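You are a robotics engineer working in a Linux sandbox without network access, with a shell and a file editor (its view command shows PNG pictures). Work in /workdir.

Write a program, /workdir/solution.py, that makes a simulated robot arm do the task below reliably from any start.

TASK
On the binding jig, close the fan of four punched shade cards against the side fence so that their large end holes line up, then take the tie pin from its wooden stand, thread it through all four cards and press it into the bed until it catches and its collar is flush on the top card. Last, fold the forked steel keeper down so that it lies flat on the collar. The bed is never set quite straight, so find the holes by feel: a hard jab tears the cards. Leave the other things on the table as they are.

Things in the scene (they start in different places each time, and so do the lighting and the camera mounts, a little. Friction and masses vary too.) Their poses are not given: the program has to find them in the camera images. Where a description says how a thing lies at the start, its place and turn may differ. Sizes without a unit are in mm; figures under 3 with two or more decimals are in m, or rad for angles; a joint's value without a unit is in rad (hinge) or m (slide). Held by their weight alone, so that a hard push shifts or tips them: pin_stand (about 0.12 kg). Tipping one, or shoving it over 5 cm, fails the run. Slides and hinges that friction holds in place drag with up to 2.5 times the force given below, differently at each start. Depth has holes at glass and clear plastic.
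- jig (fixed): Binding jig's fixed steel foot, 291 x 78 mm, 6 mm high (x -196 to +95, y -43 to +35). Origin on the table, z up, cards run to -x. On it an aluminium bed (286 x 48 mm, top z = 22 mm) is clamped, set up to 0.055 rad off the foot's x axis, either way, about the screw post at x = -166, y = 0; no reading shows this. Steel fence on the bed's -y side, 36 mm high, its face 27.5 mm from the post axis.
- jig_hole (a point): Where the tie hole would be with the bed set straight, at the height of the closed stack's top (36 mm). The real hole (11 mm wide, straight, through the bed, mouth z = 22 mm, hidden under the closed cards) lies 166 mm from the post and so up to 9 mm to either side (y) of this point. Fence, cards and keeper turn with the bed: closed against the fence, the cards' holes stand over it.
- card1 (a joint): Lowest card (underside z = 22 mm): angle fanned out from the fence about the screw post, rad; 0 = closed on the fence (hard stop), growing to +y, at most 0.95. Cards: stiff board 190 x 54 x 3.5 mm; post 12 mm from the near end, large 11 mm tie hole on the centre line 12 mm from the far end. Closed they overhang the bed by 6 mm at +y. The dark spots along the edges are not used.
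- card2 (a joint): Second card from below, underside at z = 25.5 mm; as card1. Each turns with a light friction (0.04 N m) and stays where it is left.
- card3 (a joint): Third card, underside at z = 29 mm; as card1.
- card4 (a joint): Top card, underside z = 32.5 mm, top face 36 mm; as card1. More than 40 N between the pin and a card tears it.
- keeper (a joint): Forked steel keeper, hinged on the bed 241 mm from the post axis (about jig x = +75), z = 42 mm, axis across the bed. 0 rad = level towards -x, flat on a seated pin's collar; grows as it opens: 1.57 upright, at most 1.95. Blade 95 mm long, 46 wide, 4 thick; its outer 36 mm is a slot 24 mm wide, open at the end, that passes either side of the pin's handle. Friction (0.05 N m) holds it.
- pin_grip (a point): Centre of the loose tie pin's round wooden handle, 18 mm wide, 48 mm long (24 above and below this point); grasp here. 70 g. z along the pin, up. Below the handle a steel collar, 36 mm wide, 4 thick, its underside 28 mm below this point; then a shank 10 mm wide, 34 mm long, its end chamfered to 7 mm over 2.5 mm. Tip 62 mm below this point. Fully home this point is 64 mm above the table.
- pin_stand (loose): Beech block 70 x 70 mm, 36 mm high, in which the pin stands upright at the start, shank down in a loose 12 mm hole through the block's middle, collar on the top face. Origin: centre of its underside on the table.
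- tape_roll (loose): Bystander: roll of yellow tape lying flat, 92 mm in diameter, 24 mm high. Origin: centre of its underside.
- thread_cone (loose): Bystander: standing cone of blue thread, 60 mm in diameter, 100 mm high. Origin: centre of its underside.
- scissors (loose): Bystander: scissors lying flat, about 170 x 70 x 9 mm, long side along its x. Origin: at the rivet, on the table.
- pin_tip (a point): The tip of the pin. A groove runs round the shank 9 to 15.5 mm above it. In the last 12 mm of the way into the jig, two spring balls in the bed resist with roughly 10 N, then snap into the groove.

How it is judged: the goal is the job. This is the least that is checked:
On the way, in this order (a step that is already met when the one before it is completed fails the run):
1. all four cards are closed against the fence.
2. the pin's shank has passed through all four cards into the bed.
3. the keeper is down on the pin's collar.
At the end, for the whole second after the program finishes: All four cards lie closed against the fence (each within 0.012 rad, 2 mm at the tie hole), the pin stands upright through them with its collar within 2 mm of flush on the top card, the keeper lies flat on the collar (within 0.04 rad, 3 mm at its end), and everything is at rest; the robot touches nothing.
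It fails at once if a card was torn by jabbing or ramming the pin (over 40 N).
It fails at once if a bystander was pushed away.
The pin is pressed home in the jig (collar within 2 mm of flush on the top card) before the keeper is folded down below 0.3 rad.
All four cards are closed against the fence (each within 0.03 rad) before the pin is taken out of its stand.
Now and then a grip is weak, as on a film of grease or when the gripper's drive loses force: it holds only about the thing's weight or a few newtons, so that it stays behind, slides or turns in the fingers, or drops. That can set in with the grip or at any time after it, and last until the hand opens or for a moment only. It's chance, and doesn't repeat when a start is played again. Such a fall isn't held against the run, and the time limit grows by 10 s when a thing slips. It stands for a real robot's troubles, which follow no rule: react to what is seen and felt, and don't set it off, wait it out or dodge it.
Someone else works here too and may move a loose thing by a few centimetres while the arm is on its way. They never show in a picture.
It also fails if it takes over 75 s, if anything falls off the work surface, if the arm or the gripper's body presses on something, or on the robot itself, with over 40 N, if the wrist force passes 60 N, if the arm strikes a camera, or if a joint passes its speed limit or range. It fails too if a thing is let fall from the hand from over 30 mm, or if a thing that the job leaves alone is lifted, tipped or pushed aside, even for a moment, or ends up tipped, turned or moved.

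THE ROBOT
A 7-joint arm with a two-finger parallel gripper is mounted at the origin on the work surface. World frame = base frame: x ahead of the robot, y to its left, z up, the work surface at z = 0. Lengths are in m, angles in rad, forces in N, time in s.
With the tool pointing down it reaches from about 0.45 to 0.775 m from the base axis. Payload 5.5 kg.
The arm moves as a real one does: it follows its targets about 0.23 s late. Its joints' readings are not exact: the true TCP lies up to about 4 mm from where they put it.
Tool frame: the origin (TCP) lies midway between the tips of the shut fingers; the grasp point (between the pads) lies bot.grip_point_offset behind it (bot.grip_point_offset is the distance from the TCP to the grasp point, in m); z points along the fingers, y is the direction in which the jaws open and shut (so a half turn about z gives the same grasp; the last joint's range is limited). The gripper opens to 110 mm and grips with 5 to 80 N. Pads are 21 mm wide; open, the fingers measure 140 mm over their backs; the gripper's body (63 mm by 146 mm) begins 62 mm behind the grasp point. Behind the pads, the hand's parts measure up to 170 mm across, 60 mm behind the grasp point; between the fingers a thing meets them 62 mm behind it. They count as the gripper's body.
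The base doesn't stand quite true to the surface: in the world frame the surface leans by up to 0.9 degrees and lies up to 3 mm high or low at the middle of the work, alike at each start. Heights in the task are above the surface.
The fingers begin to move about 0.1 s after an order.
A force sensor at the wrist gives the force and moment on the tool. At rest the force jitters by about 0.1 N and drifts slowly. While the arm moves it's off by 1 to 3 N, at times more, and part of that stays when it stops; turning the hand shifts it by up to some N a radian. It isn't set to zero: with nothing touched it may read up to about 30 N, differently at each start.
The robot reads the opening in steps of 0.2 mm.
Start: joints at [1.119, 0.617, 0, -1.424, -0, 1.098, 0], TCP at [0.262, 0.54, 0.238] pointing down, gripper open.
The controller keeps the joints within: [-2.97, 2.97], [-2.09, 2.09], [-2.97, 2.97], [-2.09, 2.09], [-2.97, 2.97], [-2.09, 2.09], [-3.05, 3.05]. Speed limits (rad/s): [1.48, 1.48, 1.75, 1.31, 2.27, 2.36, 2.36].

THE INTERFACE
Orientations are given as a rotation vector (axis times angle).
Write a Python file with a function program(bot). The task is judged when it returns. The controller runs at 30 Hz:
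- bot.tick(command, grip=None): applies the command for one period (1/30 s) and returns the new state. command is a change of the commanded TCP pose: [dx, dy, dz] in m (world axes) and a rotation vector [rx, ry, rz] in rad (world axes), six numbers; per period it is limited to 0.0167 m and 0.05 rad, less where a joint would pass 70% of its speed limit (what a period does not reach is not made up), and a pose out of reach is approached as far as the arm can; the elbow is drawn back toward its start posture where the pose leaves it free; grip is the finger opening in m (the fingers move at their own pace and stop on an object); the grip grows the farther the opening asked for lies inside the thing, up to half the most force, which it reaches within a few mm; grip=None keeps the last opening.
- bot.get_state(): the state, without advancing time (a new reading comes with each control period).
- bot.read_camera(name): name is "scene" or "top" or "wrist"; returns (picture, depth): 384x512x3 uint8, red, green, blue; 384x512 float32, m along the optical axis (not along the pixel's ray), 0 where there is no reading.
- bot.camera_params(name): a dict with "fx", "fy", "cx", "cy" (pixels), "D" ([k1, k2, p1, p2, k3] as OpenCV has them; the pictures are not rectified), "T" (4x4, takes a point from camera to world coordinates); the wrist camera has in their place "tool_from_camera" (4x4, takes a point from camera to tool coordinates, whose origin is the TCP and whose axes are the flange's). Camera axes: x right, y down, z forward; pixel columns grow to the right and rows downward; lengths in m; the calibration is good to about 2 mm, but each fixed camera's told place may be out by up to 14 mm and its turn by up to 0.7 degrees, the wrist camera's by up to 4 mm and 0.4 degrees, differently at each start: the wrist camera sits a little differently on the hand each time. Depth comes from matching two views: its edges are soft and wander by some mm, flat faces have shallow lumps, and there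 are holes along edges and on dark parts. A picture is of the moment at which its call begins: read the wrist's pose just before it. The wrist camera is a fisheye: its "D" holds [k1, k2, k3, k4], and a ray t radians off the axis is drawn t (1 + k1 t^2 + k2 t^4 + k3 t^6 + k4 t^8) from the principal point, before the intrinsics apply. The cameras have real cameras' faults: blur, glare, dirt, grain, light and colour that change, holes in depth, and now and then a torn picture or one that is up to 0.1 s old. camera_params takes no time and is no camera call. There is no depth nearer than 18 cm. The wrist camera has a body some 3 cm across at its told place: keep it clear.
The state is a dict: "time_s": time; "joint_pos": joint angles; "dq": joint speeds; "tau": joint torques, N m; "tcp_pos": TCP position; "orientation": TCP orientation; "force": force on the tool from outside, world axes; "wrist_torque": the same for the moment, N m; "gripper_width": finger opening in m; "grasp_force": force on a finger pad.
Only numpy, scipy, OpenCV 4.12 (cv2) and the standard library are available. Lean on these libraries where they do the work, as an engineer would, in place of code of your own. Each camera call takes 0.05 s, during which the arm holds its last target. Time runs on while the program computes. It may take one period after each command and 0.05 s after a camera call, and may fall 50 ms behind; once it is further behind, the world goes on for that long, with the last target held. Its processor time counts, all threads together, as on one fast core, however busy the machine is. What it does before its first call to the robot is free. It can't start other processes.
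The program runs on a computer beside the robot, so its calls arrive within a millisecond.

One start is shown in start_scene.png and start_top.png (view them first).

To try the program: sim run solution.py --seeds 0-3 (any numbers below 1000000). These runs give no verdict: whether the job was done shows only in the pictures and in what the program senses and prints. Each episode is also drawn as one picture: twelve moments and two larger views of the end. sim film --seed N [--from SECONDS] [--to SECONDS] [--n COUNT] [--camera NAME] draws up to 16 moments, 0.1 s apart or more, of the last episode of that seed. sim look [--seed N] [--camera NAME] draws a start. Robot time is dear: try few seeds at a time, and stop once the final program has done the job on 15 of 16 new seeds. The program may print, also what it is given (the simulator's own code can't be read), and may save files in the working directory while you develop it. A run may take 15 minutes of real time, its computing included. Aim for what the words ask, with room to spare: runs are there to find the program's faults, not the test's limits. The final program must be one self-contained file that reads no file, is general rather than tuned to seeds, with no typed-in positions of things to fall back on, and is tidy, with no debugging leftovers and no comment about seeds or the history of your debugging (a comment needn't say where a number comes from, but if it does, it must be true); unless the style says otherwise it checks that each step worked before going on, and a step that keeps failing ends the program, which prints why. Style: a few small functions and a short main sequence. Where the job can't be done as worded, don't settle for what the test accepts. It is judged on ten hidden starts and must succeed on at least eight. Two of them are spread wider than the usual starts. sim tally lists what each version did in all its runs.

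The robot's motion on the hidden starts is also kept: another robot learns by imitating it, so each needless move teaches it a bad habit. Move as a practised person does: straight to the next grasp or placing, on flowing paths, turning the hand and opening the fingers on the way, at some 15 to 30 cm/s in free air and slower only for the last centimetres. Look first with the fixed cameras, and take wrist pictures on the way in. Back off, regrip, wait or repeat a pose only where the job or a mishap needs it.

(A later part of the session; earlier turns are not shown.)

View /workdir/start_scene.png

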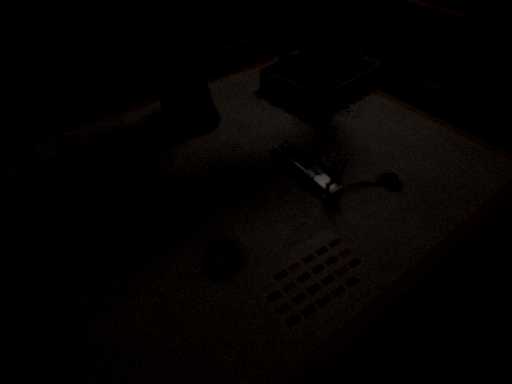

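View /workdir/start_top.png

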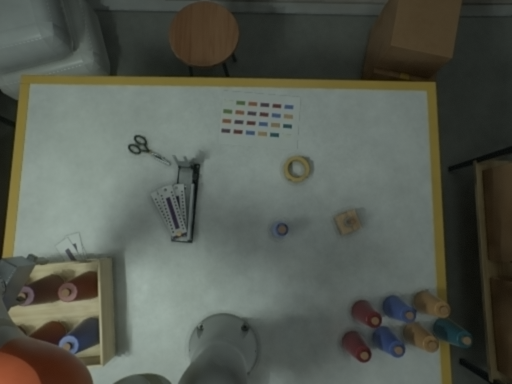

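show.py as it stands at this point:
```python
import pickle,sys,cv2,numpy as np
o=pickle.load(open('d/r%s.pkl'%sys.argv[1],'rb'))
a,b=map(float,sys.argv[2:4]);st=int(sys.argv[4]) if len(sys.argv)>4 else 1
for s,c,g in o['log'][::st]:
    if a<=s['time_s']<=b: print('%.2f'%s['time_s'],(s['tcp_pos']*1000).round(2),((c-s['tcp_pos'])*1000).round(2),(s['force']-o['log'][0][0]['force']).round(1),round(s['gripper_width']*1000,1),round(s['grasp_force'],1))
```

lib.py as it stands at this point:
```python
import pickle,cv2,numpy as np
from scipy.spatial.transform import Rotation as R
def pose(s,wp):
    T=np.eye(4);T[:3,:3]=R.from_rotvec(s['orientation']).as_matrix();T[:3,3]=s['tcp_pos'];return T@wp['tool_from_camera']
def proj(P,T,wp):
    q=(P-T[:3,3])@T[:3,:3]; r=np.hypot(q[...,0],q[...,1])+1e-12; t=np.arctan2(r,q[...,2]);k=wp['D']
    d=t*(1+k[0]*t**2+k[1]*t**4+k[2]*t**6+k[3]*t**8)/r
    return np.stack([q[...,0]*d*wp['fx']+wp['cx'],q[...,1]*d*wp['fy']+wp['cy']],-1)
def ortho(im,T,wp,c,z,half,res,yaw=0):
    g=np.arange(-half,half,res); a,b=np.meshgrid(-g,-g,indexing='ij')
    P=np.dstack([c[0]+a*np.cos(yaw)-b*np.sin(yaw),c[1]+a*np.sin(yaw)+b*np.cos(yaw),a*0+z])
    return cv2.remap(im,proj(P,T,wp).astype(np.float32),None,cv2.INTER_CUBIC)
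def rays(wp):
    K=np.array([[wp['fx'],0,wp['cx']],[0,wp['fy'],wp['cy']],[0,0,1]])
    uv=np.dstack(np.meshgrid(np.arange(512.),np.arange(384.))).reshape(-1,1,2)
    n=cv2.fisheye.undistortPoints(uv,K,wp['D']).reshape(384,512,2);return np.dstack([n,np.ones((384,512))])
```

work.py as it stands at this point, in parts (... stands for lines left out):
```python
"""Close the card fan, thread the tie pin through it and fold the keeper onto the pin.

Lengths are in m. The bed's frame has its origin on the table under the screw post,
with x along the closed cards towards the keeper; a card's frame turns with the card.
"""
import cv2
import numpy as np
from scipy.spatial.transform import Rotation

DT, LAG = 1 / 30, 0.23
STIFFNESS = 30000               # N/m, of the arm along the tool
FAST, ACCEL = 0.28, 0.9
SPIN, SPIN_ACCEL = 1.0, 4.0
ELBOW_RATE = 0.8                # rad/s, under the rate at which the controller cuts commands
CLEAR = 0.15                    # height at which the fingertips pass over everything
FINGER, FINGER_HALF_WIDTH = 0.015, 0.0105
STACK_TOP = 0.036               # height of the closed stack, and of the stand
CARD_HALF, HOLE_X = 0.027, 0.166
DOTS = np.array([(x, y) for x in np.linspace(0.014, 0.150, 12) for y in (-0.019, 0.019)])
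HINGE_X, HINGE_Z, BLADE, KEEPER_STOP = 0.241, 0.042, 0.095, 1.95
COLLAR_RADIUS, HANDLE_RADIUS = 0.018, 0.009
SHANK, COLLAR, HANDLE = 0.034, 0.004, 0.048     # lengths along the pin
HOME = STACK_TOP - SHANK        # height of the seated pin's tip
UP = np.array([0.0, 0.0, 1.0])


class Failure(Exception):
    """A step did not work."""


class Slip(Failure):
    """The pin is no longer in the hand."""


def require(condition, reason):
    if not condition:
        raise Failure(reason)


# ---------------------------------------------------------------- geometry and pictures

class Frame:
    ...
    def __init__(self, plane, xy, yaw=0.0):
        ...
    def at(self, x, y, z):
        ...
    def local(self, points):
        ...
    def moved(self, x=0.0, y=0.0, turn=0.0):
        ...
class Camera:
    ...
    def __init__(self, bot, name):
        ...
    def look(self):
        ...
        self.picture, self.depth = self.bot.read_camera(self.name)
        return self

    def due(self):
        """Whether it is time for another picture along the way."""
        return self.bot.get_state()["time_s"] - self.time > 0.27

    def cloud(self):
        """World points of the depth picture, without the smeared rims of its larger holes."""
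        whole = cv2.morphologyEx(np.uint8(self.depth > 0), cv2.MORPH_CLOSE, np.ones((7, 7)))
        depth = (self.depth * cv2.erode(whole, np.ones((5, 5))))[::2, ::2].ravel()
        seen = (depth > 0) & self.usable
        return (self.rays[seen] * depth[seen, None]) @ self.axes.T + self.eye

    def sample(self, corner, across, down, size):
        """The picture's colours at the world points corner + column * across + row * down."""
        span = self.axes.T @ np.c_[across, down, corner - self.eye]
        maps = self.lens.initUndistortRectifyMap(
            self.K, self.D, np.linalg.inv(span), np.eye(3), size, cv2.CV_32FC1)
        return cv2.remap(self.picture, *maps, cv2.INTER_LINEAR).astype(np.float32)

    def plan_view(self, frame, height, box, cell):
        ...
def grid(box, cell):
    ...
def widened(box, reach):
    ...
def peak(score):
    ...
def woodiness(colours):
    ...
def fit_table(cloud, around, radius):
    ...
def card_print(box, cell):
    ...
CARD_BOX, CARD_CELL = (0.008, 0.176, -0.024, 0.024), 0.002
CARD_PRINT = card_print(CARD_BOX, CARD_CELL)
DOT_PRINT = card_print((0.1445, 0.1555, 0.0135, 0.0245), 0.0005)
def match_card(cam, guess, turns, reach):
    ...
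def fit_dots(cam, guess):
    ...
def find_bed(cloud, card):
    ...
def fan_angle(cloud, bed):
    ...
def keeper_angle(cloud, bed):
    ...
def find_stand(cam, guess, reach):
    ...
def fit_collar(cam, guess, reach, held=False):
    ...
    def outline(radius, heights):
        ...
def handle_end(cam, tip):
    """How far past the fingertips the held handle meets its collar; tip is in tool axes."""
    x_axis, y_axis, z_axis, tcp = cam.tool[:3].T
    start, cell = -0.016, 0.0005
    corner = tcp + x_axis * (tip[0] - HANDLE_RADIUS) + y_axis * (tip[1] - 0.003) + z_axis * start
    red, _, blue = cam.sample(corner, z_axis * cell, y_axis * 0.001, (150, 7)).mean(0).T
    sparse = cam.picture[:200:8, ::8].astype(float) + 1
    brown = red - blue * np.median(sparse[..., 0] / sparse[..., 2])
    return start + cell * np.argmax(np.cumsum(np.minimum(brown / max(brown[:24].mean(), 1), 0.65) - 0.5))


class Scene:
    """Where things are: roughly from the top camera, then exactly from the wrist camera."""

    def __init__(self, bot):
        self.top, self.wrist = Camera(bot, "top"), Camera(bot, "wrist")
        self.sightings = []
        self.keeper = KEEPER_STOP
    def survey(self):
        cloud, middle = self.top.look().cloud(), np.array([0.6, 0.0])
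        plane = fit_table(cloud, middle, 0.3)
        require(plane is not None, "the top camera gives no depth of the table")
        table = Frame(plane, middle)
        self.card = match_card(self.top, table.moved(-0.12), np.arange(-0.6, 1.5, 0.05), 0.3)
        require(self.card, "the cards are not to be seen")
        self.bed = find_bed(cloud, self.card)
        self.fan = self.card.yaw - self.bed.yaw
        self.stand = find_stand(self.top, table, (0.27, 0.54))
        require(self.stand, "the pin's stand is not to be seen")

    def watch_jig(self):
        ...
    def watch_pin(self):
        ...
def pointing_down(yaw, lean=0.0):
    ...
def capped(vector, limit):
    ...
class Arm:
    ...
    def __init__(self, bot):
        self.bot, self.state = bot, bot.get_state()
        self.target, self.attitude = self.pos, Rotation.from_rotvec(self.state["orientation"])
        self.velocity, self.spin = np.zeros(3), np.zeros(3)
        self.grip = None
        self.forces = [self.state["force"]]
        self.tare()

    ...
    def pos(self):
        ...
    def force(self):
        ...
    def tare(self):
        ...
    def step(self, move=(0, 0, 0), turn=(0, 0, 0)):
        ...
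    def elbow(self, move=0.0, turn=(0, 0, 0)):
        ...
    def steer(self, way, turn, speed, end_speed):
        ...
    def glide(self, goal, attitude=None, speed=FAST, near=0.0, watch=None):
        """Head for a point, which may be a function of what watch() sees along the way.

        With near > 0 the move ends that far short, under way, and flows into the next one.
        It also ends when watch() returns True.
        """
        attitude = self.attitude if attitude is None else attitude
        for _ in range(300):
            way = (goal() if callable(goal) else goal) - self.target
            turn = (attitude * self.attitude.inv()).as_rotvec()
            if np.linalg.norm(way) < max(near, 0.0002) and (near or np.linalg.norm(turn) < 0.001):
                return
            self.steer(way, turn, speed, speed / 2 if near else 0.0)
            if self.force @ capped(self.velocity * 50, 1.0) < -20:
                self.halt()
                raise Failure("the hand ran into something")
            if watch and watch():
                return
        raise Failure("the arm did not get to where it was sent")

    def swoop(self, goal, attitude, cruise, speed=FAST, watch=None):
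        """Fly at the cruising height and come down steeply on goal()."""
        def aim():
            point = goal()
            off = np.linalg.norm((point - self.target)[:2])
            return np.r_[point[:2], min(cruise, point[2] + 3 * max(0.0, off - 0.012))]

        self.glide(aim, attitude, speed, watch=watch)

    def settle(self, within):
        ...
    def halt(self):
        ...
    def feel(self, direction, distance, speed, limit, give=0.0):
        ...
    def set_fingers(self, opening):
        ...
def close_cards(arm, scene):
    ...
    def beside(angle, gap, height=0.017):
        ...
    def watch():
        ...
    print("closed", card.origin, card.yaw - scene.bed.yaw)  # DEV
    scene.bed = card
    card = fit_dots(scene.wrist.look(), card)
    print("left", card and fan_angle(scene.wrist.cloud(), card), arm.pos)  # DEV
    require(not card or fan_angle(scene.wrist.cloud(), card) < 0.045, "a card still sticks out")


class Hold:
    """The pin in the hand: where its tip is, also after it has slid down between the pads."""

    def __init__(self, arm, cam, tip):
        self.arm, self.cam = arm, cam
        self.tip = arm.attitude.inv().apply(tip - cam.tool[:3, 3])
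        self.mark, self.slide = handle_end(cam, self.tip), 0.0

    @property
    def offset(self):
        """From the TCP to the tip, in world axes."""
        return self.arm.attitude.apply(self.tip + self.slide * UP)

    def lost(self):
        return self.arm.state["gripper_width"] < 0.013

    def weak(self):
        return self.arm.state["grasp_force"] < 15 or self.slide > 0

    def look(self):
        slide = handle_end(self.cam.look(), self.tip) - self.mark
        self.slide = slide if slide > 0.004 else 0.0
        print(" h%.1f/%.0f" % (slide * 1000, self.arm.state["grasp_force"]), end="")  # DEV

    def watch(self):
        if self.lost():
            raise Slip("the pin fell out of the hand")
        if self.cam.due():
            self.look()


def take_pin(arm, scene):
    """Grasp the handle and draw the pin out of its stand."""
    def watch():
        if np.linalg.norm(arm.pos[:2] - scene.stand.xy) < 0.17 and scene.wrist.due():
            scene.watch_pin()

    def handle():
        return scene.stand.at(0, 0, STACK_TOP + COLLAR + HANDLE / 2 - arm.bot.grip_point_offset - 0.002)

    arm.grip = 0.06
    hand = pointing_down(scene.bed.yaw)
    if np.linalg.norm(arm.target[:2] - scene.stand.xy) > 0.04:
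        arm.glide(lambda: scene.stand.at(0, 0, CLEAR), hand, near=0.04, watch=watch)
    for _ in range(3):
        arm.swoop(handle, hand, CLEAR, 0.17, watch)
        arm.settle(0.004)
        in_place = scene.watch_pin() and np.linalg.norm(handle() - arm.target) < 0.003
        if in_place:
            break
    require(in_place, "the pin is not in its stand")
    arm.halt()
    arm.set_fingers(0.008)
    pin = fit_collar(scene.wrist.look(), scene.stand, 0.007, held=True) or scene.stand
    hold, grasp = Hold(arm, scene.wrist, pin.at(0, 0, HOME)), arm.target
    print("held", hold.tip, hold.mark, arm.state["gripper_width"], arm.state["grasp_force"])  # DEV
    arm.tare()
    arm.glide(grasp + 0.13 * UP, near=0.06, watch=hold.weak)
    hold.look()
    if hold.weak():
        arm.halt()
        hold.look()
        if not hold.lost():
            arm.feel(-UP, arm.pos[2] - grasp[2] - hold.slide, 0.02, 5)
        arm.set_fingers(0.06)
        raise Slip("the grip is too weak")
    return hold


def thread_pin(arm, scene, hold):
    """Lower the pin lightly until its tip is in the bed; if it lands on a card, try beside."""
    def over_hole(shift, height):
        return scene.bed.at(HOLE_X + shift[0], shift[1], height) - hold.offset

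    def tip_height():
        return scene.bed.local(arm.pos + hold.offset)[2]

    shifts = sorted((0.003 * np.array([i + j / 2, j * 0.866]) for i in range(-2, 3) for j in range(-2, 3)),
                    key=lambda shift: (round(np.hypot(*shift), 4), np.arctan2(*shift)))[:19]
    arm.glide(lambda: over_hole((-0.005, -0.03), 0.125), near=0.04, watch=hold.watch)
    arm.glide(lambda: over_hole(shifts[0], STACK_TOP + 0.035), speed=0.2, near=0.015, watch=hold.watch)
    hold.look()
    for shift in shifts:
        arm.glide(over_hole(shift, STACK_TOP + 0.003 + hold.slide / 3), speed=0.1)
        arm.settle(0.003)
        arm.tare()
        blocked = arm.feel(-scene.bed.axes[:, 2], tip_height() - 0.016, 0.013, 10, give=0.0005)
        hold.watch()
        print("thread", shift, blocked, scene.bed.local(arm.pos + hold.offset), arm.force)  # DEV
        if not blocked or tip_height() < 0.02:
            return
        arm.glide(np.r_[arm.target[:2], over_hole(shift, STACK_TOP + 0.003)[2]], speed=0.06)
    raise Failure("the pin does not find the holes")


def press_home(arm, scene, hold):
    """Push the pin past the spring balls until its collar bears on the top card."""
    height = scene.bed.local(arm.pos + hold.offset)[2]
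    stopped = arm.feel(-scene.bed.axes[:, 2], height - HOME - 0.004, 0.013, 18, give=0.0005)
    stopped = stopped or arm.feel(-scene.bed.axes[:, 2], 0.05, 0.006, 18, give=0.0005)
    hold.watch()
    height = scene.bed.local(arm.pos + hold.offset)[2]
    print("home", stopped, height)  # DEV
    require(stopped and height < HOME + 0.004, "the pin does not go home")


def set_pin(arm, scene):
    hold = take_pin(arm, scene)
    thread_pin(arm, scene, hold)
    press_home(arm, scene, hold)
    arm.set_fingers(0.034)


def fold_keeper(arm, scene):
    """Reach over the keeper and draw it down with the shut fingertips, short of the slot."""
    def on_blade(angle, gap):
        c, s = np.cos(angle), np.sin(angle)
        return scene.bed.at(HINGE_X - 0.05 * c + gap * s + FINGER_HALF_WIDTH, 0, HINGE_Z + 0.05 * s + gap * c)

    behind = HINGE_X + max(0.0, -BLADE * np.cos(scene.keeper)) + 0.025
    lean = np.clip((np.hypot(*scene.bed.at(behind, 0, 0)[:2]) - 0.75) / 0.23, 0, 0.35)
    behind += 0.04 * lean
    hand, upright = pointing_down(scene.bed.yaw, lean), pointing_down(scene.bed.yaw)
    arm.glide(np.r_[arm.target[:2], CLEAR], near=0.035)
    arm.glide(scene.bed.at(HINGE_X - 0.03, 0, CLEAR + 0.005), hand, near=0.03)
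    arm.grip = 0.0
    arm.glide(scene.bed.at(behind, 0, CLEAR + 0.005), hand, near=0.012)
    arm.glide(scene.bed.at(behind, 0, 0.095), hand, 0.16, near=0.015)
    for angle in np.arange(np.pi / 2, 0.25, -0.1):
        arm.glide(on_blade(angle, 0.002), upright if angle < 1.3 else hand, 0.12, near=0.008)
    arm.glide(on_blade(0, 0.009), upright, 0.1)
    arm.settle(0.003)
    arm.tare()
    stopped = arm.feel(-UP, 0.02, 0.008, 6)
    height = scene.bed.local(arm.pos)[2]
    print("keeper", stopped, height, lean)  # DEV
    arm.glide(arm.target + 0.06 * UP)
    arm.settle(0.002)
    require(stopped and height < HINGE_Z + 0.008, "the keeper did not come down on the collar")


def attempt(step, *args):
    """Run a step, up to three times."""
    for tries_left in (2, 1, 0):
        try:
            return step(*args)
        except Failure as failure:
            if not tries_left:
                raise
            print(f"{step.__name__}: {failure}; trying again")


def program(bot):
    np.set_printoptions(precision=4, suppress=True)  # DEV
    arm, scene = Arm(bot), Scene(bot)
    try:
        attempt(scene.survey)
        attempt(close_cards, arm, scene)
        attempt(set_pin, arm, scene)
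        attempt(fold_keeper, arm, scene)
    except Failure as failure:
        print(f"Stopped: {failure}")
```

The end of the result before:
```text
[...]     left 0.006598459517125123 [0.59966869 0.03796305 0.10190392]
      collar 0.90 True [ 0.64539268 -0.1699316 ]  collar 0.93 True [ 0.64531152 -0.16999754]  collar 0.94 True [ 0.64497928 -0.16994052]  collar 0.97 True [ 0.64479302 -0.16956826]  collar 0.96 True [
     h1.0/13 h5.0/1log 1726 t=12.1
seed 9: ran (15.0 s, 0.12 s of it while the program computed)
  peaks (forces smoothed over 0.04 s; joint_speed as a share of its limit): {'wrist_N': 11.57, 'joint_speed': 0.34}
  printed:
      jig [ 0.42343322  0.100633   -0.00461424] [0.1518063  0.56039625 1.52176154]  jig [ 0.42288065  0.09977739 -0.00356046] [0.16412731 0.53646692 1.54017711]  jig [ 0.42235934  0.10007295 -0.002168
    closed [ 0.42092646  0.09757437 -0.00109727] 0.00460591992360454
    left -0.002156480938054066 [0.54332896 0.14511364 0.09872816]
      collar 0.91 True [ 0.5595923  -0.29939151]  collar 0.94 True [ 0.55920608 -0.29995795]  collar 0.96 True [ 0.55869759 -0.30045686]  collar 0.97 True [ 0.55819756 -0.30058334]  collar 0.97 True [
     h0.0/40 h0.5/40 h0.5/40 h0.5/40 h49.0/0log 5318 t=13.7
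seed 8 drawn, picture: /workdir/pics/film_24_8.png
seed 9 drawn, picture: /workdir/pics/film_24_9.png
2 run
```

```bash
cd /workdir; python3 show.py 1726 7.9 9.8; python3 - <<'E'
import pickle,cv2,numpy as np
o=pickle.load(open('d/r5318.pkl','rb'))
P=o['pics'][-11:];print([(round(p[1]['time_s'],2),p[1]['tcp_pos'].round(3)) for p in P])
ims=[P[i][2][0][...,::-1] for i in (0,1,2,4,9,10)]
cv2.imwrite('a.png',np.vstack([np.hstack(ims[:3]),np.hstack(ims[3:])]))
E
sim film --seed 9 --from 11.5 --to 14.5 --n 16
```

View /workdir/a.png

```text
7.92 [ 643.94 -171.01   68.54] [ -0.34   2.04 -13.95] [-2.1  3.6 -0.9] 59.9 0.0
7.96 [ 643.86 -170.6    65.73] [ -0.25   1.63 -11.14] [-3.1  4.8 -0.5] 59.9 0.0
7.99 [ 643.77 -170.25   63.38] [-0.17  1.28 -8.78] [-2.   4.8 -0.3] 59.9 0.0
8.03 [ 643.71 -169.96   61.47] [-0.11  1.   -6.88] [-2.4  5.3 -0.6] 59.9 0.0
8.06 [ 643.68 -169.74   59.95] [-0.07  0.77 -5.35] [-2.4  5.  -0.8] 59.9 0.0
8.09 [ 643.65 -169.58   58.74] [-0.04  0.61 -4.15] [-2.4  5.1 -0.4] 59.9 0.0
8.12 [ 643.62 -169.47   57.8 ] [-0.02  0.51 -3.21] [-2.9  4.8 -0.1] 59.9 0.0
8.21 [ 643.61 -169.22   56.26] [ 0.01 -0.25  1.54] [-2.7  3.9  0.2] 59.9 0.0
8.24 [ 643.59 -169.16   55.94] [ 0.03 -0.31  1.86] [-2.4  4.6 -0.4] 59.9 0.0
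8.28 [ 643.56 -169.14   55.9 ] [ 0.06 -0.33  1.9 ] [-2.4  4.7 -0.3] 59.9 0.0
8.31 [ 643.55 -169.17   56.08] [ 0.07 -0.3   1.72] [-2.3  4.6  0.1] 59.9 0.0
8.34 [ 643.59 -169.22   56.33] [ 0.03 -0.25  1.47] [-2.1  4.5  0.1] 55.1 0.0
8.38 [ 643.61 -169.27   56.58] [ 0.01 -0.2   1.22] [-2.4  4.5  0.1] 45.8 0.0
8.41 [ 643.62 -169.32   56.82] [ 0.   -0.16  0.98] [-2.2  4.5  0. ] 34.1 0.0
8.44 [ 643.63 -169.35   57.01] [-0.   -0.13  0.79] [-2.3  4.6  0.2] 21.8 0.0
8.47 [ 643.64 -169.41   57.19] [-0.02 -0.06  0.61] [-2.3  4.3 -0.4] 17.3 40.0
8.51 [ 643.62 -169.4    57.3 ] [-0.   -0.08  0.49] [-2.7  4.7 -0.4] 17.3 40.0
8.59 [ 643.6  -169.41   57.51] [ 0.02 -0.06  1.29] [-2.4  4.8 -0.6] 17.3 40.0
8.62 [ 643.6  -169.42   57.59] [ 0.02 -0.05  3.21] [-2.4  5.  -0.4] 17.3 40.0
8.66 [ 643.58 -169.42   57.76] [ 0.04 -0.05  6.04] [-2.5  4.7 -1. ] 17.3 40.0
8.69 [ 643.55 -169.42   58.14] [ 0.07 -0.05  9.65] [-2.1  4.5 -1.3] 17.5 12.6
8.78 [ 643.54 -169.44   60.66] [ 0.02  0.   -0.86] [-2.7  5.3 -0. ] 17.9 1.5
8.81 [ 643.62 -169.46   61.76] [-0.08  0.03 -1.11] [-2.   5.3  1.6] 17.9 1.4
8.89 [ 643.71 -169.47   62.22] [-0.17  0.04 -1.56] [-2.1  4.8  0.4] 17.9 1.3
8.93 [ 643.67 -169.46   62.02] [-0.13  0.02 -1.36] [-2.1  4.9 -0.2] 17.9 1.3
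8.96 [ 643.62 -169.45   61.8 ] [-0.08  0.01 -1.14] [-1.9  4.5  0.2] 17.9 1.3
8.99 [ 643.59 -169.45   61.59] [-0.05  0.01 -0.93] [-2.1  4.6  0.1] 22.7 0.0
9.03 [ 643.57 -169.44   61.41] [-0.03  0.01 -0.75] [-2.1  4.6 -0.1] 32.0 0.0
9.06 [ 643.56 -169.44   61.25] [-0.02  0.01 -0.59] [-2.2  4.6  0.2] 43.9 0.0
9.09 [ 643.55 -169.44   61.13] [-0.01  0.   -0.47] [-2.3  4.5  0.5] 52.0 0.0
9.12 [ 643.55 -169.44   61.03] [-0.01  0.   -0.37] [-2.2  4.2  0.2] 56.0 0.0
9.16 [ 643.55 -169.44   60.95] [-0.    0.   -0.29] [-2.3  4.4  0.2] 58.0 0.0
9.19 [ 643.54 -169.44   60.88] [-0.   -0.   -0.22] [-2.2  4.7 -0.2] 59.1 0.0
9.22 [ 643.54 -169.44   60.83] [ 0.    0.   -0.17] [-2.4  4.6  0.2] 59.5 0.0
9.26 [ 643.54 -169.44   60.79] [-0.   -0.    0.04] [-2.3  4.8  0.1] 59.7 0.0
9.34 [ 643.54 -169.44   60.75] [0.   0.   0.08] [-2.3  4.6  0.2] 59.9 0.0
9.38 [ 643.54 -169.44   60.76] [ 0.   -0.    0.07] [-2.3  4.5  0.2] 59.9 0.0
9.41 [ 643.54 -169.44   60.77] [ 0.   -0.    0.06] [-2.2  4.6  0.2] 59.9 0.0
9.44 [ 643.54 -169.44   60.78] [ 0.   -0.    0.05] [-2.3  4.5 -0.1] 56.0 0.0
9.47 [ 643.54 -169.44   60.79] [ 0.   -0.    0.04] [-2.4  4.7 -0.1] 52.8 0.0
9.51 [ 643.54 -169.44   60.8 ] [ 0.   -0.    0.03] [-2.3  4.7  0.2] 51.4 0.0
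9.54 [ 643.54 -169.44   60.81] [ 0.   -0.    0.02] [-2.3  4.5  0.2] 50.8 0.0
9.62 [ 643.54 -169.44   60.82] [0.   0.   0.01] [-2.4  4.7 -0. ] 50.1 0.0
9.66 [ 643.54 -169.44   60.82] [0.   0.   0.01] [-2.4  4.5  0.1] 50.1 0.0
9.69 [ 643.54 -169.44   60.82] [ 0.   -0.    0.01] [-2.3  4.7  0.1] 50.1 0.0
9.72 [ 643.54 -169.44   60.82] [ 0.   -0.    0.01] [-2.3  4.5  0.1] 49.9 0.0
9.76 [ 643.54 -169.44   60.82] [0. 0. 0.] [-2.4  4.6  0.1] 49.9 0.0
9.79 [ 643.54 -169.44   60.83] [0. 0. 0.] [-2.3  4.6  0.1] 49.9 0.0
[(10.82, array([ 0.572, -0.076,  0.19 ])), (11.1, array([ 0.571, -0.077,  0.19 ])), (11.38, array([ 0.571, -0.078,  0.19 ])), (11.67, array([ 0.571, -0.078,  0.19 ])), (11.95, array([ 0.571, -0.078,  0.19 ])), (12.23, array([ 0.571, -0.078,  0.19 ])), (12.52, array([ 0.571, -0.078,  0.189])), (12.8, array([ 0.571, -0.078,  0.19 ])), (13.08, array([ 0.571, -0.078,  0.19 ])), (13.37, array([ 0.571, -0.078,  0.19 ])), (13.65, array([ 0.571, -0.078,  0.19 ]))]
picture: /workdir/pics/part_1_9.png
```

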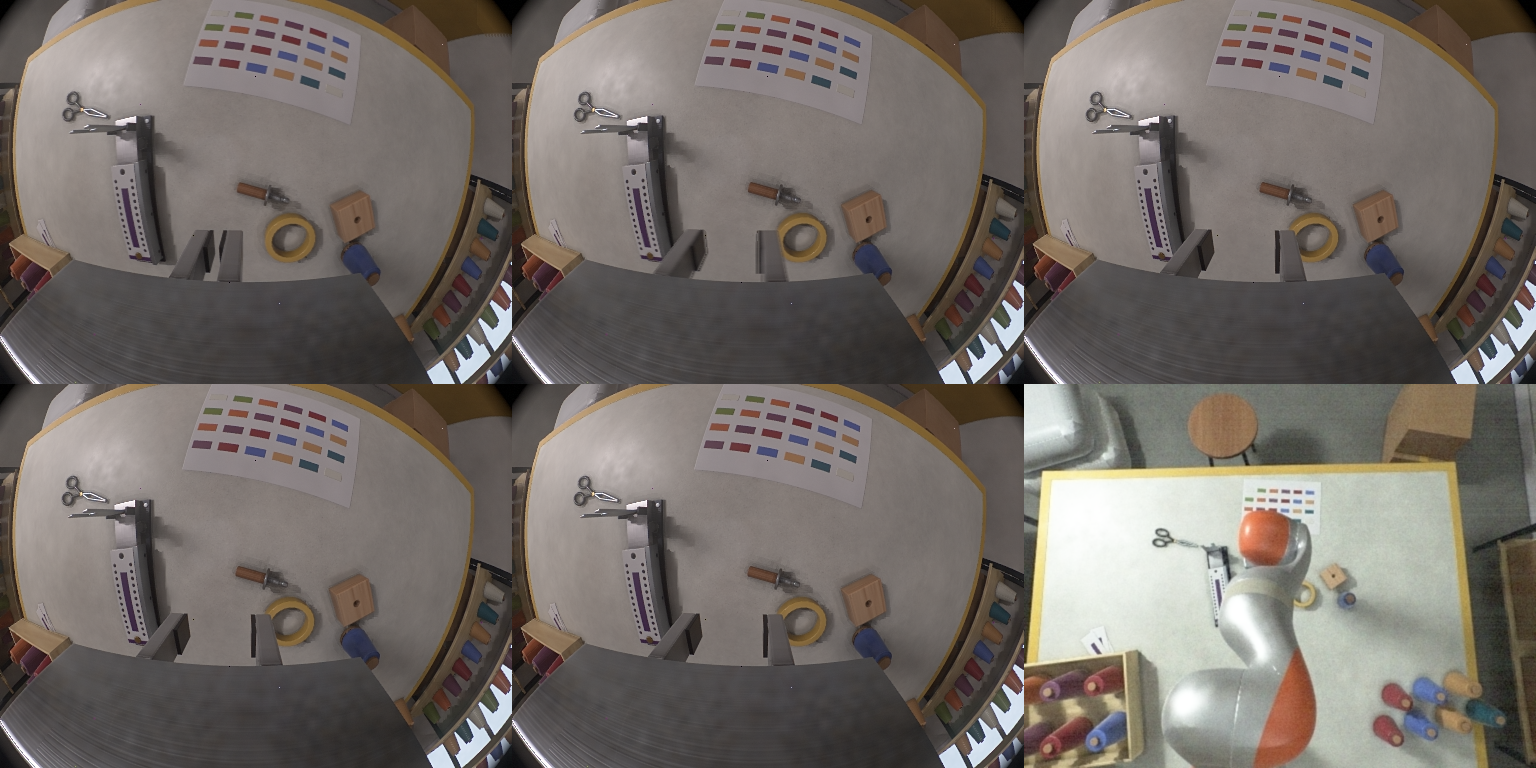

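```bash
cd /workdir; python3 - <<'E'
import pickle
from work import *
from lib import rays
np.set_printoptions(precision=1,suppress=True,linewidth=220)
class C:
    def camera_params(s,n): return o['par'][n]
    def read_camera(s,n): return s.p[2]
    def get_state(s): return s.p[1]
o=pickle.load(open('d/r5318.pkl','rb'));b=C();cam=Camera(b,'wrist');b.p=o['pics'][-2];cam.look()
pl=fit_table(cam.cloud(),np.array([.6,-.1]),.2);F=Frame(pl,(0,0))
P=F.local((rays(o['par']['wrist'])*cam.depth[...,None])@cam.axes.T+cam.eye)
v=cv2.applyColorMap(np.clip((P[...,2]+.005)/.05*255,0,255).astype(np.uint8),cv2.COLORMAP_TURBO);v[cam.depth==0]=0
cv2.imwrite('a.png',cv2.resize(np.hstack([cam.picture[160:280,220:390,::-1],v[160:280,220:390]]),None,fx=5,fy=5,interpolation=0))
for u in range(234,294,3):
    w=np.argmax(P[178:208,u,2]*(cam.depth[178:208,u]>0))+178;print(u,w,P[w,u]*1000,cam.picture[w,u])
print(cam.picture[218,290],cam.picture[210,350],cam.picture[150,250])
E
```

View /workdir/a.png

```text
234 189 [574.8 -80.1   9.1] [112 100  95]
237 189 [577.6 -85.2  17.4] [98 67 51]
240 191 [575.4 -90.4  18.9] [90 61 47]
243 189 [579.6 -94.6  20. ] [103  73  56]
246 191 [577.4 -99.7  21. ] [97 66 50]
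249 191 [ 578.2 -104.4   21.5] [101  71  55]
252 193 [ 575.9 -109.5   22.1] [102  72  56]
255 192 [ 578.6 -113.8   23.8] [103  73  58]
258 193 [ 578.  -118.6   25.1] [103  73  57]
261 195 [ 575.9 -123.6   26.2] [86 59 45]
264 197 [ 575.6 -127.9   34.1] [97 89 87]
267 194 [ 580.2 -132.    31.2] [50 45 46]
270 196 [ 575.9 -138.1   24.5] [61 59 60]
273 196 [ 576.8 -142.8   25. ] [91 88 89]
276 199 [ 572.7 -148.4   25.1] [91 86 85]
279 198 [ 574.8 -153.    24.1] [77 72 72]
282 199 [ 574.5 -157.7   26.4] [177 177 176]
285 202 [ 571.  -162.9   28.6] [72 67 65]
288 202 [ 567.6 -171.4   14.2] [97 90 87]
291 178 [ 606.  -171.4    1.2] [131 123 119]
[136 107  60] [122  95  76] [133 125 120]
```

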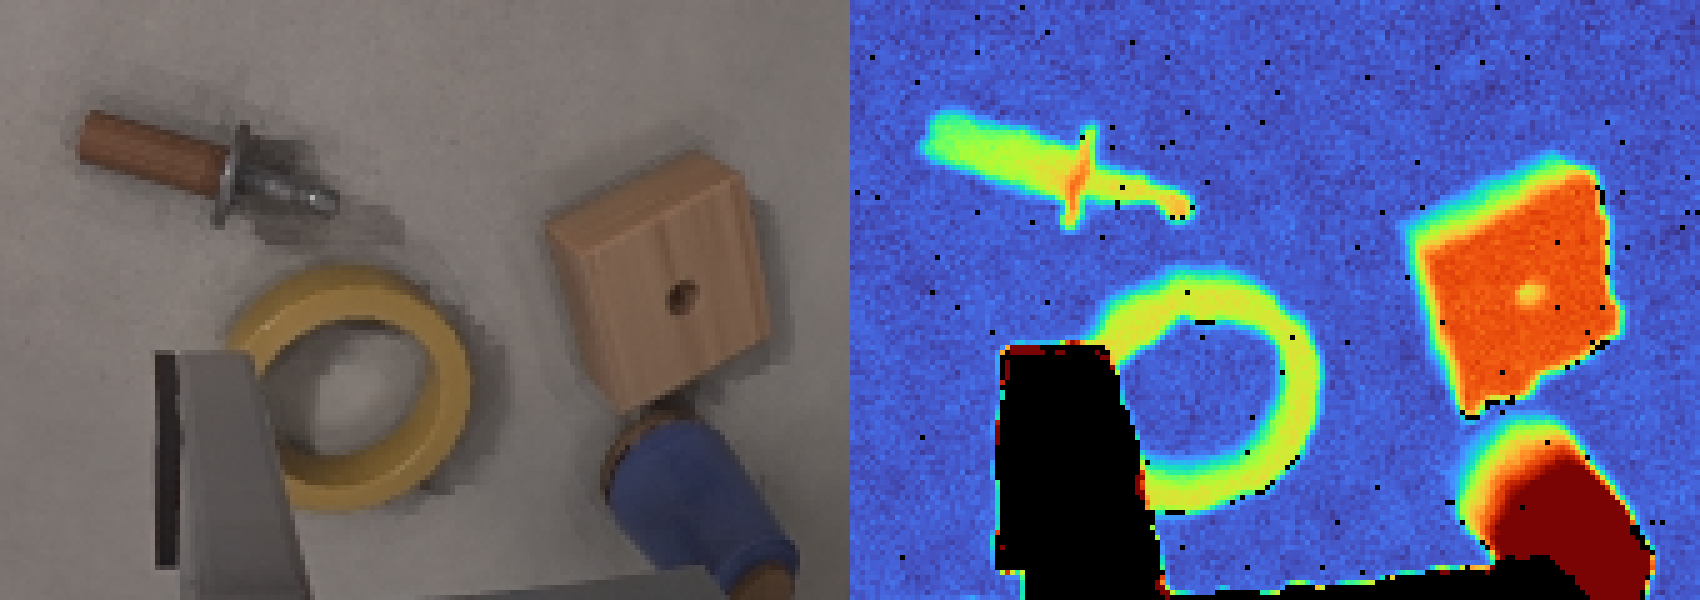

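```bash
cd /workdir; python3 - <<'E'
s=open('work.py').read()
def rep(a,b,n=1):
    global s
    assert s.count(a)==n,a
    s=s.replace(a,b)
def between(a,b,new):
    global s
    i=s.index(a);j=s.index(b,i);s=s[:i]+new+s[j:]
rep("    def cloud(self):","    def cloud(self, mask=True):")
rep("(self.depth * cv2.erode(whole, np.ones((5, 5))))[","(self.depth * mask * cv2.erode(whole, np.ones((5, 5))))[")
rep('''    def sample(self''','''    def white(self):
        """Colour of the grey table in this picture, with green as 1."""
        sparse = self.picture[:200:8, ::8].reshape(-1, 3) + 1.0
        return np.median(sparse / sparse[:, 1:2], axis=0)

    def sample(self''')
between("    red, _, blue = cam.sample(","    return start + cell",'''    red, _, blue = (cam.sample(corner, z_axis * cell, y_axis * 0.001, (150, 7)).mean(0) / cam.white()).T
    brown = red - blue
''')
rep('''class Scene:''','''def find_fallen_pin(cam, stand):
    """Frame under the middle of the lying pin's handle, x towards the tip, and the pin's pitch."""
    red, green, blue = (cam.picture / cam.white()).transpose(2, 0, 1)
    brown = (red > 1.25 * blue) & (red - green > 0.8 * (green - blue))
    points = cam.cloud(brown)
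    x, y, z = stand.local(points).T
    points = points[(np.hypot(x, y) > 0.056) & (np.abs(z - 0.03) < 0.02)
                    & (np.hypot(*(points - cam.eye)[:, :2].T) < 0.3) & (points[:, 0] > 0.35)]
    if len(points) < 15:
        return None
    handle = points[max(cKDTree(points).query_ball_point(points, 0.04), key=len)]
    centre = handle.mean(0)
    _, spread, axes = np.linalg.svd((handle - centre)[:, :2] / np.sqrt(len(handle)), full_matrices=False)
    print("fallen", len(points), len(handle), centre, spread)  # DEV
    if len(handle) < 15 or not 0.010 < spread[0] < 0.018 or spread[1] > 0.007:
        return None
    pin = Frame(fit_table(cam.cloud(), centre, 0.2), centre, np.arctan2(axes[0, 1], axes[0, 0]))
    x, y, z = pin.local(cam.cloud(~brown)).T
    collar = (np.abs(np.abs(x) - 0.029) < 0.008) & (np.abs(y) < COLLAR_RADIUS) & (z > 0.014)
    pitch = ON_HANDLE if pin.local(centre)[2] < 0.027 else ON_TIP
    return pin.moved(turn=0 if x[collar].sum() > 0 else np.pi), pitch


class Scene:''')
rep("from scipy.spatial.transform","from scipy.spatial import cKDTree\nfrom scipy.spatial.transform")
rep("UP = np.array","ON_HANDLE, ON_TIP = 0.187, -0.41    # pitch of a fallen pin that rests on its collar and that end\nASLANT = 1.06                   # angle between the fingers and a pin picked up from the table\nUP = np.array")
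rep('''        self.bed = find_bed(cloud, self.card)
        self.fan''','''        self.raised = cloud[table.local(cloud)[:, 2] > 0.018]
        self.bed = find_bed(cloud, self.card)
        self.fan''')
rep('''            if np.linalg.norm(way) < max(near, 0.0002) and (near or np.linalg.norm(turn) < 0.001):
                return
            self.steer(way, turn, speed, speed / 2 if near else 0.0)
''','''            turned = np.linalg.norm(turn) < (0.3 if near else 0.001)
            if turned and np.linalg.norm(way) < max(near, 0.0002):
                return
            self.steer(way, turn, speed, speed / 2 if near and turned else 0.0)
''')
rep('''    def swoop(''','''    def rise(self, height, near=0.03, watch=None):
        if self.target[2] < height:
            self.glide(np.r_[self.target[:2], height], near=near, watch=watch)

    def swoop(''')
rep('''        self.grip = None
''','''        self.grip, self.hold = None, None
''')
rep('''class Slip(Failure):
    """The pin is no longer in the hand."""


''','')
i=s.index("class Hold:");j=s.index("def fold_keeper")
s=s[:i]+'''class Hold:
    """The pin in the hand. Given a camera, it also follows the pin if it slides between the pads."""

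    def __init__(self, arm, tip, cam=None):
        self.arm, self.cam = arm, cam
        self.tip = arm.attitude.inv().apply(tip - (cam.tool[:3, 3] if cam else arm.pos))
        self.mark, self.slide = cam and handle_end(cam, self.tip), 0.0

    @property
    def offset(self):
        """From the TCP to the tip, in world axes."""
        return self.arm.attitude.apply(self.tip) - self.slide * UP

    @property
    def doubt(self):
        """How far off the tip's height may be, beyond the usual."""
        return self.slide / 3 if self.cam else 0.008

    def lost(self):
        return self.arm.state["gripper_width"] < 0.013

    def weak(self):
        return self.arm.state["grasp_force"] < 15 or self.slide > 0

    def look(self):
        if self.cam:
            slide = handle_end(self.cam.look(), self.tip) - self.mark
            self.slide = slide if slide > 0.004 else 0.0
            print(" h%.1f/%.0f" % (slide * 1000, self.arm.state["grasp_force"]), end="")  # DEV

    def watch(self):
        if self.lost():
            self.arm.halt()
            raise Failure("the pin fell out of the hand")
        if self.cam and self.cam.due():
            self.look()


def take_pin(arm, scene):
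    """Grasp the handle and draw the pin out of its stand; if the grip fails, leave it there."""
    def watch():
        if np.linalg.norm(arm.pos[:2] - scene.stand.xy) < 0.17 and scene.wrist.due():
            scene.watch_pin()

    def handle():
        return scene.stand.at(0, 0, STACK_TOP + COLLAR + HANDLE / 2 - arm.bot.grip_point_offset)

    arm.grip = 0.06
    hand = pointing_down(scene.bed.yaw)
    if np.linalg.norm(arm.target[:2] - scene.stand.xy) > 0.04:
        arm.glide(lambda: scene.stand.at(0, 0, CLEAR), hand, near=0.04, watch=watch)
    for _ in range(3):
        arm.swoop(handle, hand, CLEAR, 0.17, watch)
        arm.settle(0.004)
        in_place = scene.watch_pin() and np.linalg.norm(handle() - arm.target) < 0.003
        if in_place:
            break
    require(in_place, "the pin is not in its stand")
    arm.set_fingers(0.008)
    pin = fit_collar(scene.wrist.look(), scene.stand, 0.007, held=True) or scene.stand
    hold, start = Hold(arm, pin.at(0, 0, HOME), scene.wrist), arm.pos[2]
    print("held", hold.tip, hold.mark, arm.state["gripper_width"], arm.state["grasp_force"])  # DEV
    arm.tare()
    arm.rise(start + 0.13, near=0.06, watch=hold.weak)
    hold.look()
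    if hold.weak():
        arm.halt()
        hold.look()
        if not hold.lost():
            arm.feel(-UP, arm.pos[2] - start - hold.slide, 0.02, 5)
        arm.set_fingers(0.06)
        raise Failure("the grip on the pin is too weak")
    return hold


def wrapped(angle):
    return (angle + np.pi) % (2 * np.pi) - np.pi


def has_room(pin, obstacles):
    """Whether a hand that leans over the handle's end fits there, within the arm's reach."""
    if abs(wrapped(pin.yaw - np.arctan2(*pin.xy[::-1]) - np.pi / 2)) > 0.8:
        return False
    x, y, z = pin.local(obstacles).T
    at_pin = (np.abs(x - 0.015) < 0.06) & (np.abs(y) < 0.045)
    under_hand = (np.abs(x + 0.11) < 0.14) & (np.abs(y) < 0.115) & (z > 0.045)
    reach = np.hypot(*pin.at(-0.18, 0, 0)[:2]), np.hypot(*pin.xy)
    return 0.45 < min(reach) and max(reach) < 0.75 and (at_pin | under_hand).sum() < 3


def reach_down(arm, pin, heading, lean):
    """Bring the fingertips down to just above the table, at the lying pin's handle."""
    low = pin.at(0.003, 0, 0.004 + FINGER_HALF_WIDTH * np.sin(lean))
    arm.glide(low + 0.13 * UP, pointing_down(heading, -lean), near=0.02)
    arm.glide(low + 0.022 * UP, pointing_down(heading, -lean), 0.2)
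    arm.settle(0.003)
    arm.tare()
    arm.feel(-UP, arm.pos[2] - low[2], 0.014, 5)
    arm.halt()
    require(arm.pos[2] < low[2] + 0.007, "something is in the way of the fingers")


def shift_pin(arm, pin, obstacles):
    """Lay the fallen pin down at the nearest place and heading that leave room for the hand."""
    bearing = np.arctan2(*pin.xy[::-1])
    shifts = sorted(np.reshape(grid((-0.2, 0.2, -0.32, 0.32), 0.04), (2, -1)).T, key=np.linalg.norm)
    turns = sorted(wrapped(bearing + np.pi / 2 + np.array([-0.5, 0, 0.5]) - pin.yaw), key=abs)[:2]
    spots = (Frame(pin.plane, pin.xy + shift, pin.yaw + turn) for shift in shifts for turn in turns)
    spot = next((spot for spot in spots if has_room(spot, obstacles)), None)
    require(spot, "there is no room to stand the fallen pin up")
    turn = spot.yaw - pin.yaw
    heading = min(pin.yaw, pin.yaw + np.pi, key=lambda yaw: abs(wrapped(yaw + turn / 2 - bearing)))
    print("shift", pin.xy, pin.yaw, spot.xy, turn, heading)  # DEV
    reach_down(arm, pin, heading, 0.0)
    arm.set_fingers(0.008)
    arm.rise(0.13)
    reach_down(arm, spot, heading + turn, 0.0)
    arm.set_fingers(0.036)


def look_for_pin(arm, scene):
    """The fallen pin and its pitch, seen from here or from nearer the base; or None."""
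    arm.grip = 0.036
    arm.rise(0.18)
    for radius in (np.hypot(*arm.target[:2]), 0.43):
        arm.glide(np.r_[capped(arm.target[:2], radius), 0.18], pointing_down(scene.bed.yaw))
        arm.settle(0.002)
        fallen = find_fallen_pin(scene.wrist.look(), scene.stand)
        if fallen:
            return fallen
    return None


def recover_pin(arm, scene):
    """Pick the fallen pin up with the hand leaning one way; leaning the other stands it upright."""
    for _ in range(3):
        fallen = look_for_pin(arm, scene)
        if not fallen:
            return take_pin(arm, scene)
        pin, pitch = fallen
        cloud = scene.wrist.cloud()
        x, y, z = pin.local(cloud).T
        others = (np.abs(x - 0.019) > 0.052) | (np.abs(y) > 0.022)
        obstacles = np.r_[scene.raised, cloud[others & (z > 0.008) & (np.hypot(x, y) < 0.5)]]
        if has_room(pin, obstacles):
            break
        shift_pin(arm, pin, obstacles)
    else:
        raise Failure("the fallen pin does not stay where it is laid")
    print("pick", pin.xy, pin.yaw, pitch)  # DEV
    reach_down(arm, pin, pin.yaw + np.pi, np.pi / 2 - ASLANT + pitch)
    arm.set_fingers(0.008)
    middle = COLLAR_RADIUS * np.cos(pitch) - (HANDLE / 2 + COLLAR * (pitch < 0)) * np.sin(pitch)
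    length = HANDLE / 2 + COLLAR + SHANK
    hold = Hold(arm, pin.at(length * np.cos(pitch), 0, middle + length * np.sin(pitch)))
    hold.tip[1] = arm.hold.tip[1]       # the fingers centre the pin as they did before
    arm.rise(0.19, watch=hold.watch)
    # Arm and camera err differently with the hand aslant, so sight the hole again that way.
    hole = scene.bed.at(HOLE_X, 0, STACK_TOP)
    hand = pointing_down(np.arctan2(hole[1], hole[0]) - 1.1, ASLANT)
    arm.glide(scene.bed.at(HOLE_X - 0.04, 0.05, 0.19), hand, watch=hold.watch)
    arm.settle(0.001)
    card = match_card(scene.wrist.look(), scene.bed, [0], 0.016)
    card = card and fit_dots(scene.wrist, card)
    print("aslant", card and card.at(HOLE_X, 0, STACK_TOP) - hole, hold.tip, arm.target - arm.pos)  # DEV
    if card:
        hold.tip -= hand.inv().apply(card.at(HOLE_X, 0, STACK_TOP) - hole)
    return hold


def thread_pin(arm, scene):
    """Lower the pin lightly until its tip is in the bed; if it lands on a card, try beside."""
    def over_hole(shift, height):
        return bed.at(HOLE_X + shift[0], shift[1], height) - hold.offset

    bed, hold = scene.bed, arm.hold
    shifts = sorted((0.003 * np.array([i + j / 2, j * 0.866]) for i in range(-2, 3) for j in range(-2, 3)),
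                    key=lambda shift: (round(np.hypot(*shift), 4), np.arctan2(*shift)))[:19]
    arm.rise(over_hole((0, 0), 0.1)[2], near=0.04, watch=hold.watch)
    arm.glide(lambda: over_hole((-0.005, -0.03), 0.125), near=0.04, watch=hold.watch)
    arm.glide(lambda: over_hole((0, 0), STACK_TOP + 0.035), speed=0.2, near=0.015, watch=hold.watch)
    hold.look()
    hover = STACK_TOP + 0.003 + hold.doubt
    for shift in shifts:
        arm.glide(over_hole(shift, hover), speed=0.1)
        arm.settle(0.003)
        arm.tare()
        blocked = arm.feel(-bed.axes[:, 2], tip_height(arm, bed) - 0.016, 0.013, 10, give=0.0005)
        hold.watch()
        print("thread", shift, blocked, bed.local(arm.pos + hold.offset), arm.force)  # DEV
        if not blocked or tip_height(arm, bed) < 0.02:
            return
        hover = max(tip_height(arm, bed), STACK_TOP - hold.doubt) + 0.003
        arm.rise(over_hole(shift, hover)[2], near=0)
        arm.settle(0.001)
    raise Failure("the pin does not find the holes")


def tip_height(arm, bed):
    return bed.local(arm.pos + arm.hold.offset)[2]


def press_home(arm, scene):
    """Push the pin past the spring balls until its collar bears on the top card."""
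    down, slack = -scene.bed.axes[:, 2], 0.004 + arm.hold.doubt
    stopped = (arm.feel(down, tip_height(arm, scene.bed) - HOME - slack, 0.013, 18, give=0.0005)
               or arm.feel(down, 0.05, 0.006, 18, give=0.0005))
    arm.hold.watch()
    print("home", stopped, tip_height(arm, scene.bed))  # DEV
    require(stopped and tip_height(arm, scene.bed) < HOME + slack, "the pin does not go home")


def set_pin(arm, scene):
    if arm.hold is None:
        arm.hold = take_pin(arm, scene)
    elif arm.hold.lost() or arm.grip > 0.013:
        arm.hold = recover_pin(arm, scene)
    thread_pin(arm, scene)
    press_home(arm, scene)
    arm.set_fingers(0.034)


'''+s[j:]
rep("    arm.glide(np.r_[arm.target[:2], CLEAR], near=0.035)\n","    arm.rise(CLEAR, near=0.035)\n")
open('work.py','w').write(s)
E
cat work.py rec.py drop.py > dev.py; sim run dev.py --seeds 8-9 | sed 's/  jig \[[^]]*\] \[[^]]*\]//g'
```

```text
seed 8: ran (58.43 s, 0.21 s of it while the program computed)
  peaks (forces smoothed over 0.04 s; joint_speed as a share of its limit): {'wrist_N': 17.63, 'joint_speed': 0.68}
  printed:
    fence True [0.1253 0.0419 0.0171]
    closed [ 0.4745 -0.0113  0.0003] 0.027402920757280708
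    left 0.002122279151440193 [0.5997 0.038  0.1018]
      collar 0.91 True [ 0.6454 -0.1699]  collar 0.94 True [ 0.6454 -0.17  ]  collar 0.95 True [ 0.645  -0.1699]  collar 0.97 True [ 0.6448 -0.1696]  collar 0.97 True [ 0.6448 -0.1695]  collar 0.94 True [ 0.6444 -0.1695]  collar 0.97held [-0.0004  0.0017  0.0498] 0.0085 0.017263999999999998 39.92278424673714
     h0.5/40 h0.5/40 h0.0/40 h0.0/40 h-24.5/0 h-24.5/0set_pin: the pin fell out of the hand; trying again
    fallen 76 76 [ 0.7445 -0.1006  0.026 ] [0.0131 0.0046]
    shift [ 0.7445 -0.1006] -2.2344331166222435 [0.5845 0.1394] -2.6123087599459236 0.9071595369675496
    fallen 79 77 [0.5856 0.1409 0.0206] [0.0127 0.0048]
    pick [0.5856 0.1409] 1.4519422263729398 0.187
    aslant None [0.0536 0.0017 0.0263] [0.0003 0.0003 0.0007]
    thread [0. 0.] True [ 0.1661 -0.0002  0.0285] [-0.5279  0.2804 11.0243]
    thread [-0.0015 -0.0026] True [ 0.1648 -0.0026  0.0288] [ 0.4729  1.7499 12.1868]
    thread [-0.003  0.   ] True [ 0.1632 -0.0004  0.0288] [ 0.4743  0.4212 11.2581]
    thread [-0.0015  0.0026] True [0.1645 0.0022 0.0286] [-0.6348 -0.0916 10.9327]
    thread [0.0015 0.0026] False [0.1675 0.0026 0.0158] [0.2938 0.3704 0.2566]
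    home True -0.005458035064523785
    keeper True 0.04211539478758925 0.0
    log 1726 t=57.0
seed 9: ran (78.68 s, 0.2 s of it while the program computed)
  peaks (forces smoothed over 0.04 s; joint_speed as a share of its limit): {'wrist_N': 12.17, 'joint_speed': 0.7}
  printed:
    fence True [0.1253 0.042  0.0171]
    closed [ 0.4209  0.0976 -0.0012] 0.010010447437079073
    left 0.001887645892004906 [0.5435 0.1451 0.0987]
      collar 0.90 True [ 0.5597 -0.2992]  collar 0.93 True [ 0.5591 -0.3   ]  collar 0.96 True [ 0.5587 -0.3004]  collar 0.97 True [ 0.5582 -0.3006]  collar 0.97 True [ 0.5579 -0.3007]  collar 0.97 True [ 0.5576 -0.3007]  collar 0.98held [-0.0006 -0.0014  0.0497] 0.0085 0.017263999999999998 39.999868944243424
     h0.0/40 h0.5/40 h0.5/40 h0.5/40 h50.0/0set_pin: the pin fell out of the hand; trying again
    fallen 90 81 [ 0.5824 -0.1072  0.0243] [0.013  0.0047]
    shift [ 0.5824 -0.1072] -1.6510248296535428 [ 0.5824 -0.0672] 2.5397856249765027 -1.6510248296535428
    fallen 72 67 [ 0.5857 -0.0694  0.0238] [0.0119 0.0047]
    shift [ 0.5857 -0.0694] 0.8278693199595759 [ 0.5857 -0.0294] 0.12495333685977306 0.8278693199595759
    fallen 70 70 [ 0.5884 -0.0301  0.024 ] [0.0122 0.0046]
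    pick [ 0.5884 -0.0301] 0.9287726580625613 0.187
    aslant None [ 0.0539 -0.0014  0.0257] [-0.0109  0.0393 -0.0047]
    set_pin: the hand is stuck; trying again
    Stopped: the hand is stuck
    log 5318 t=77.3
seed 8 drawn, picture: /workdir/pics/film_26_8.png
seed 9 drawn, picture: /workdir/pics/film_26_9.png
2 run
```

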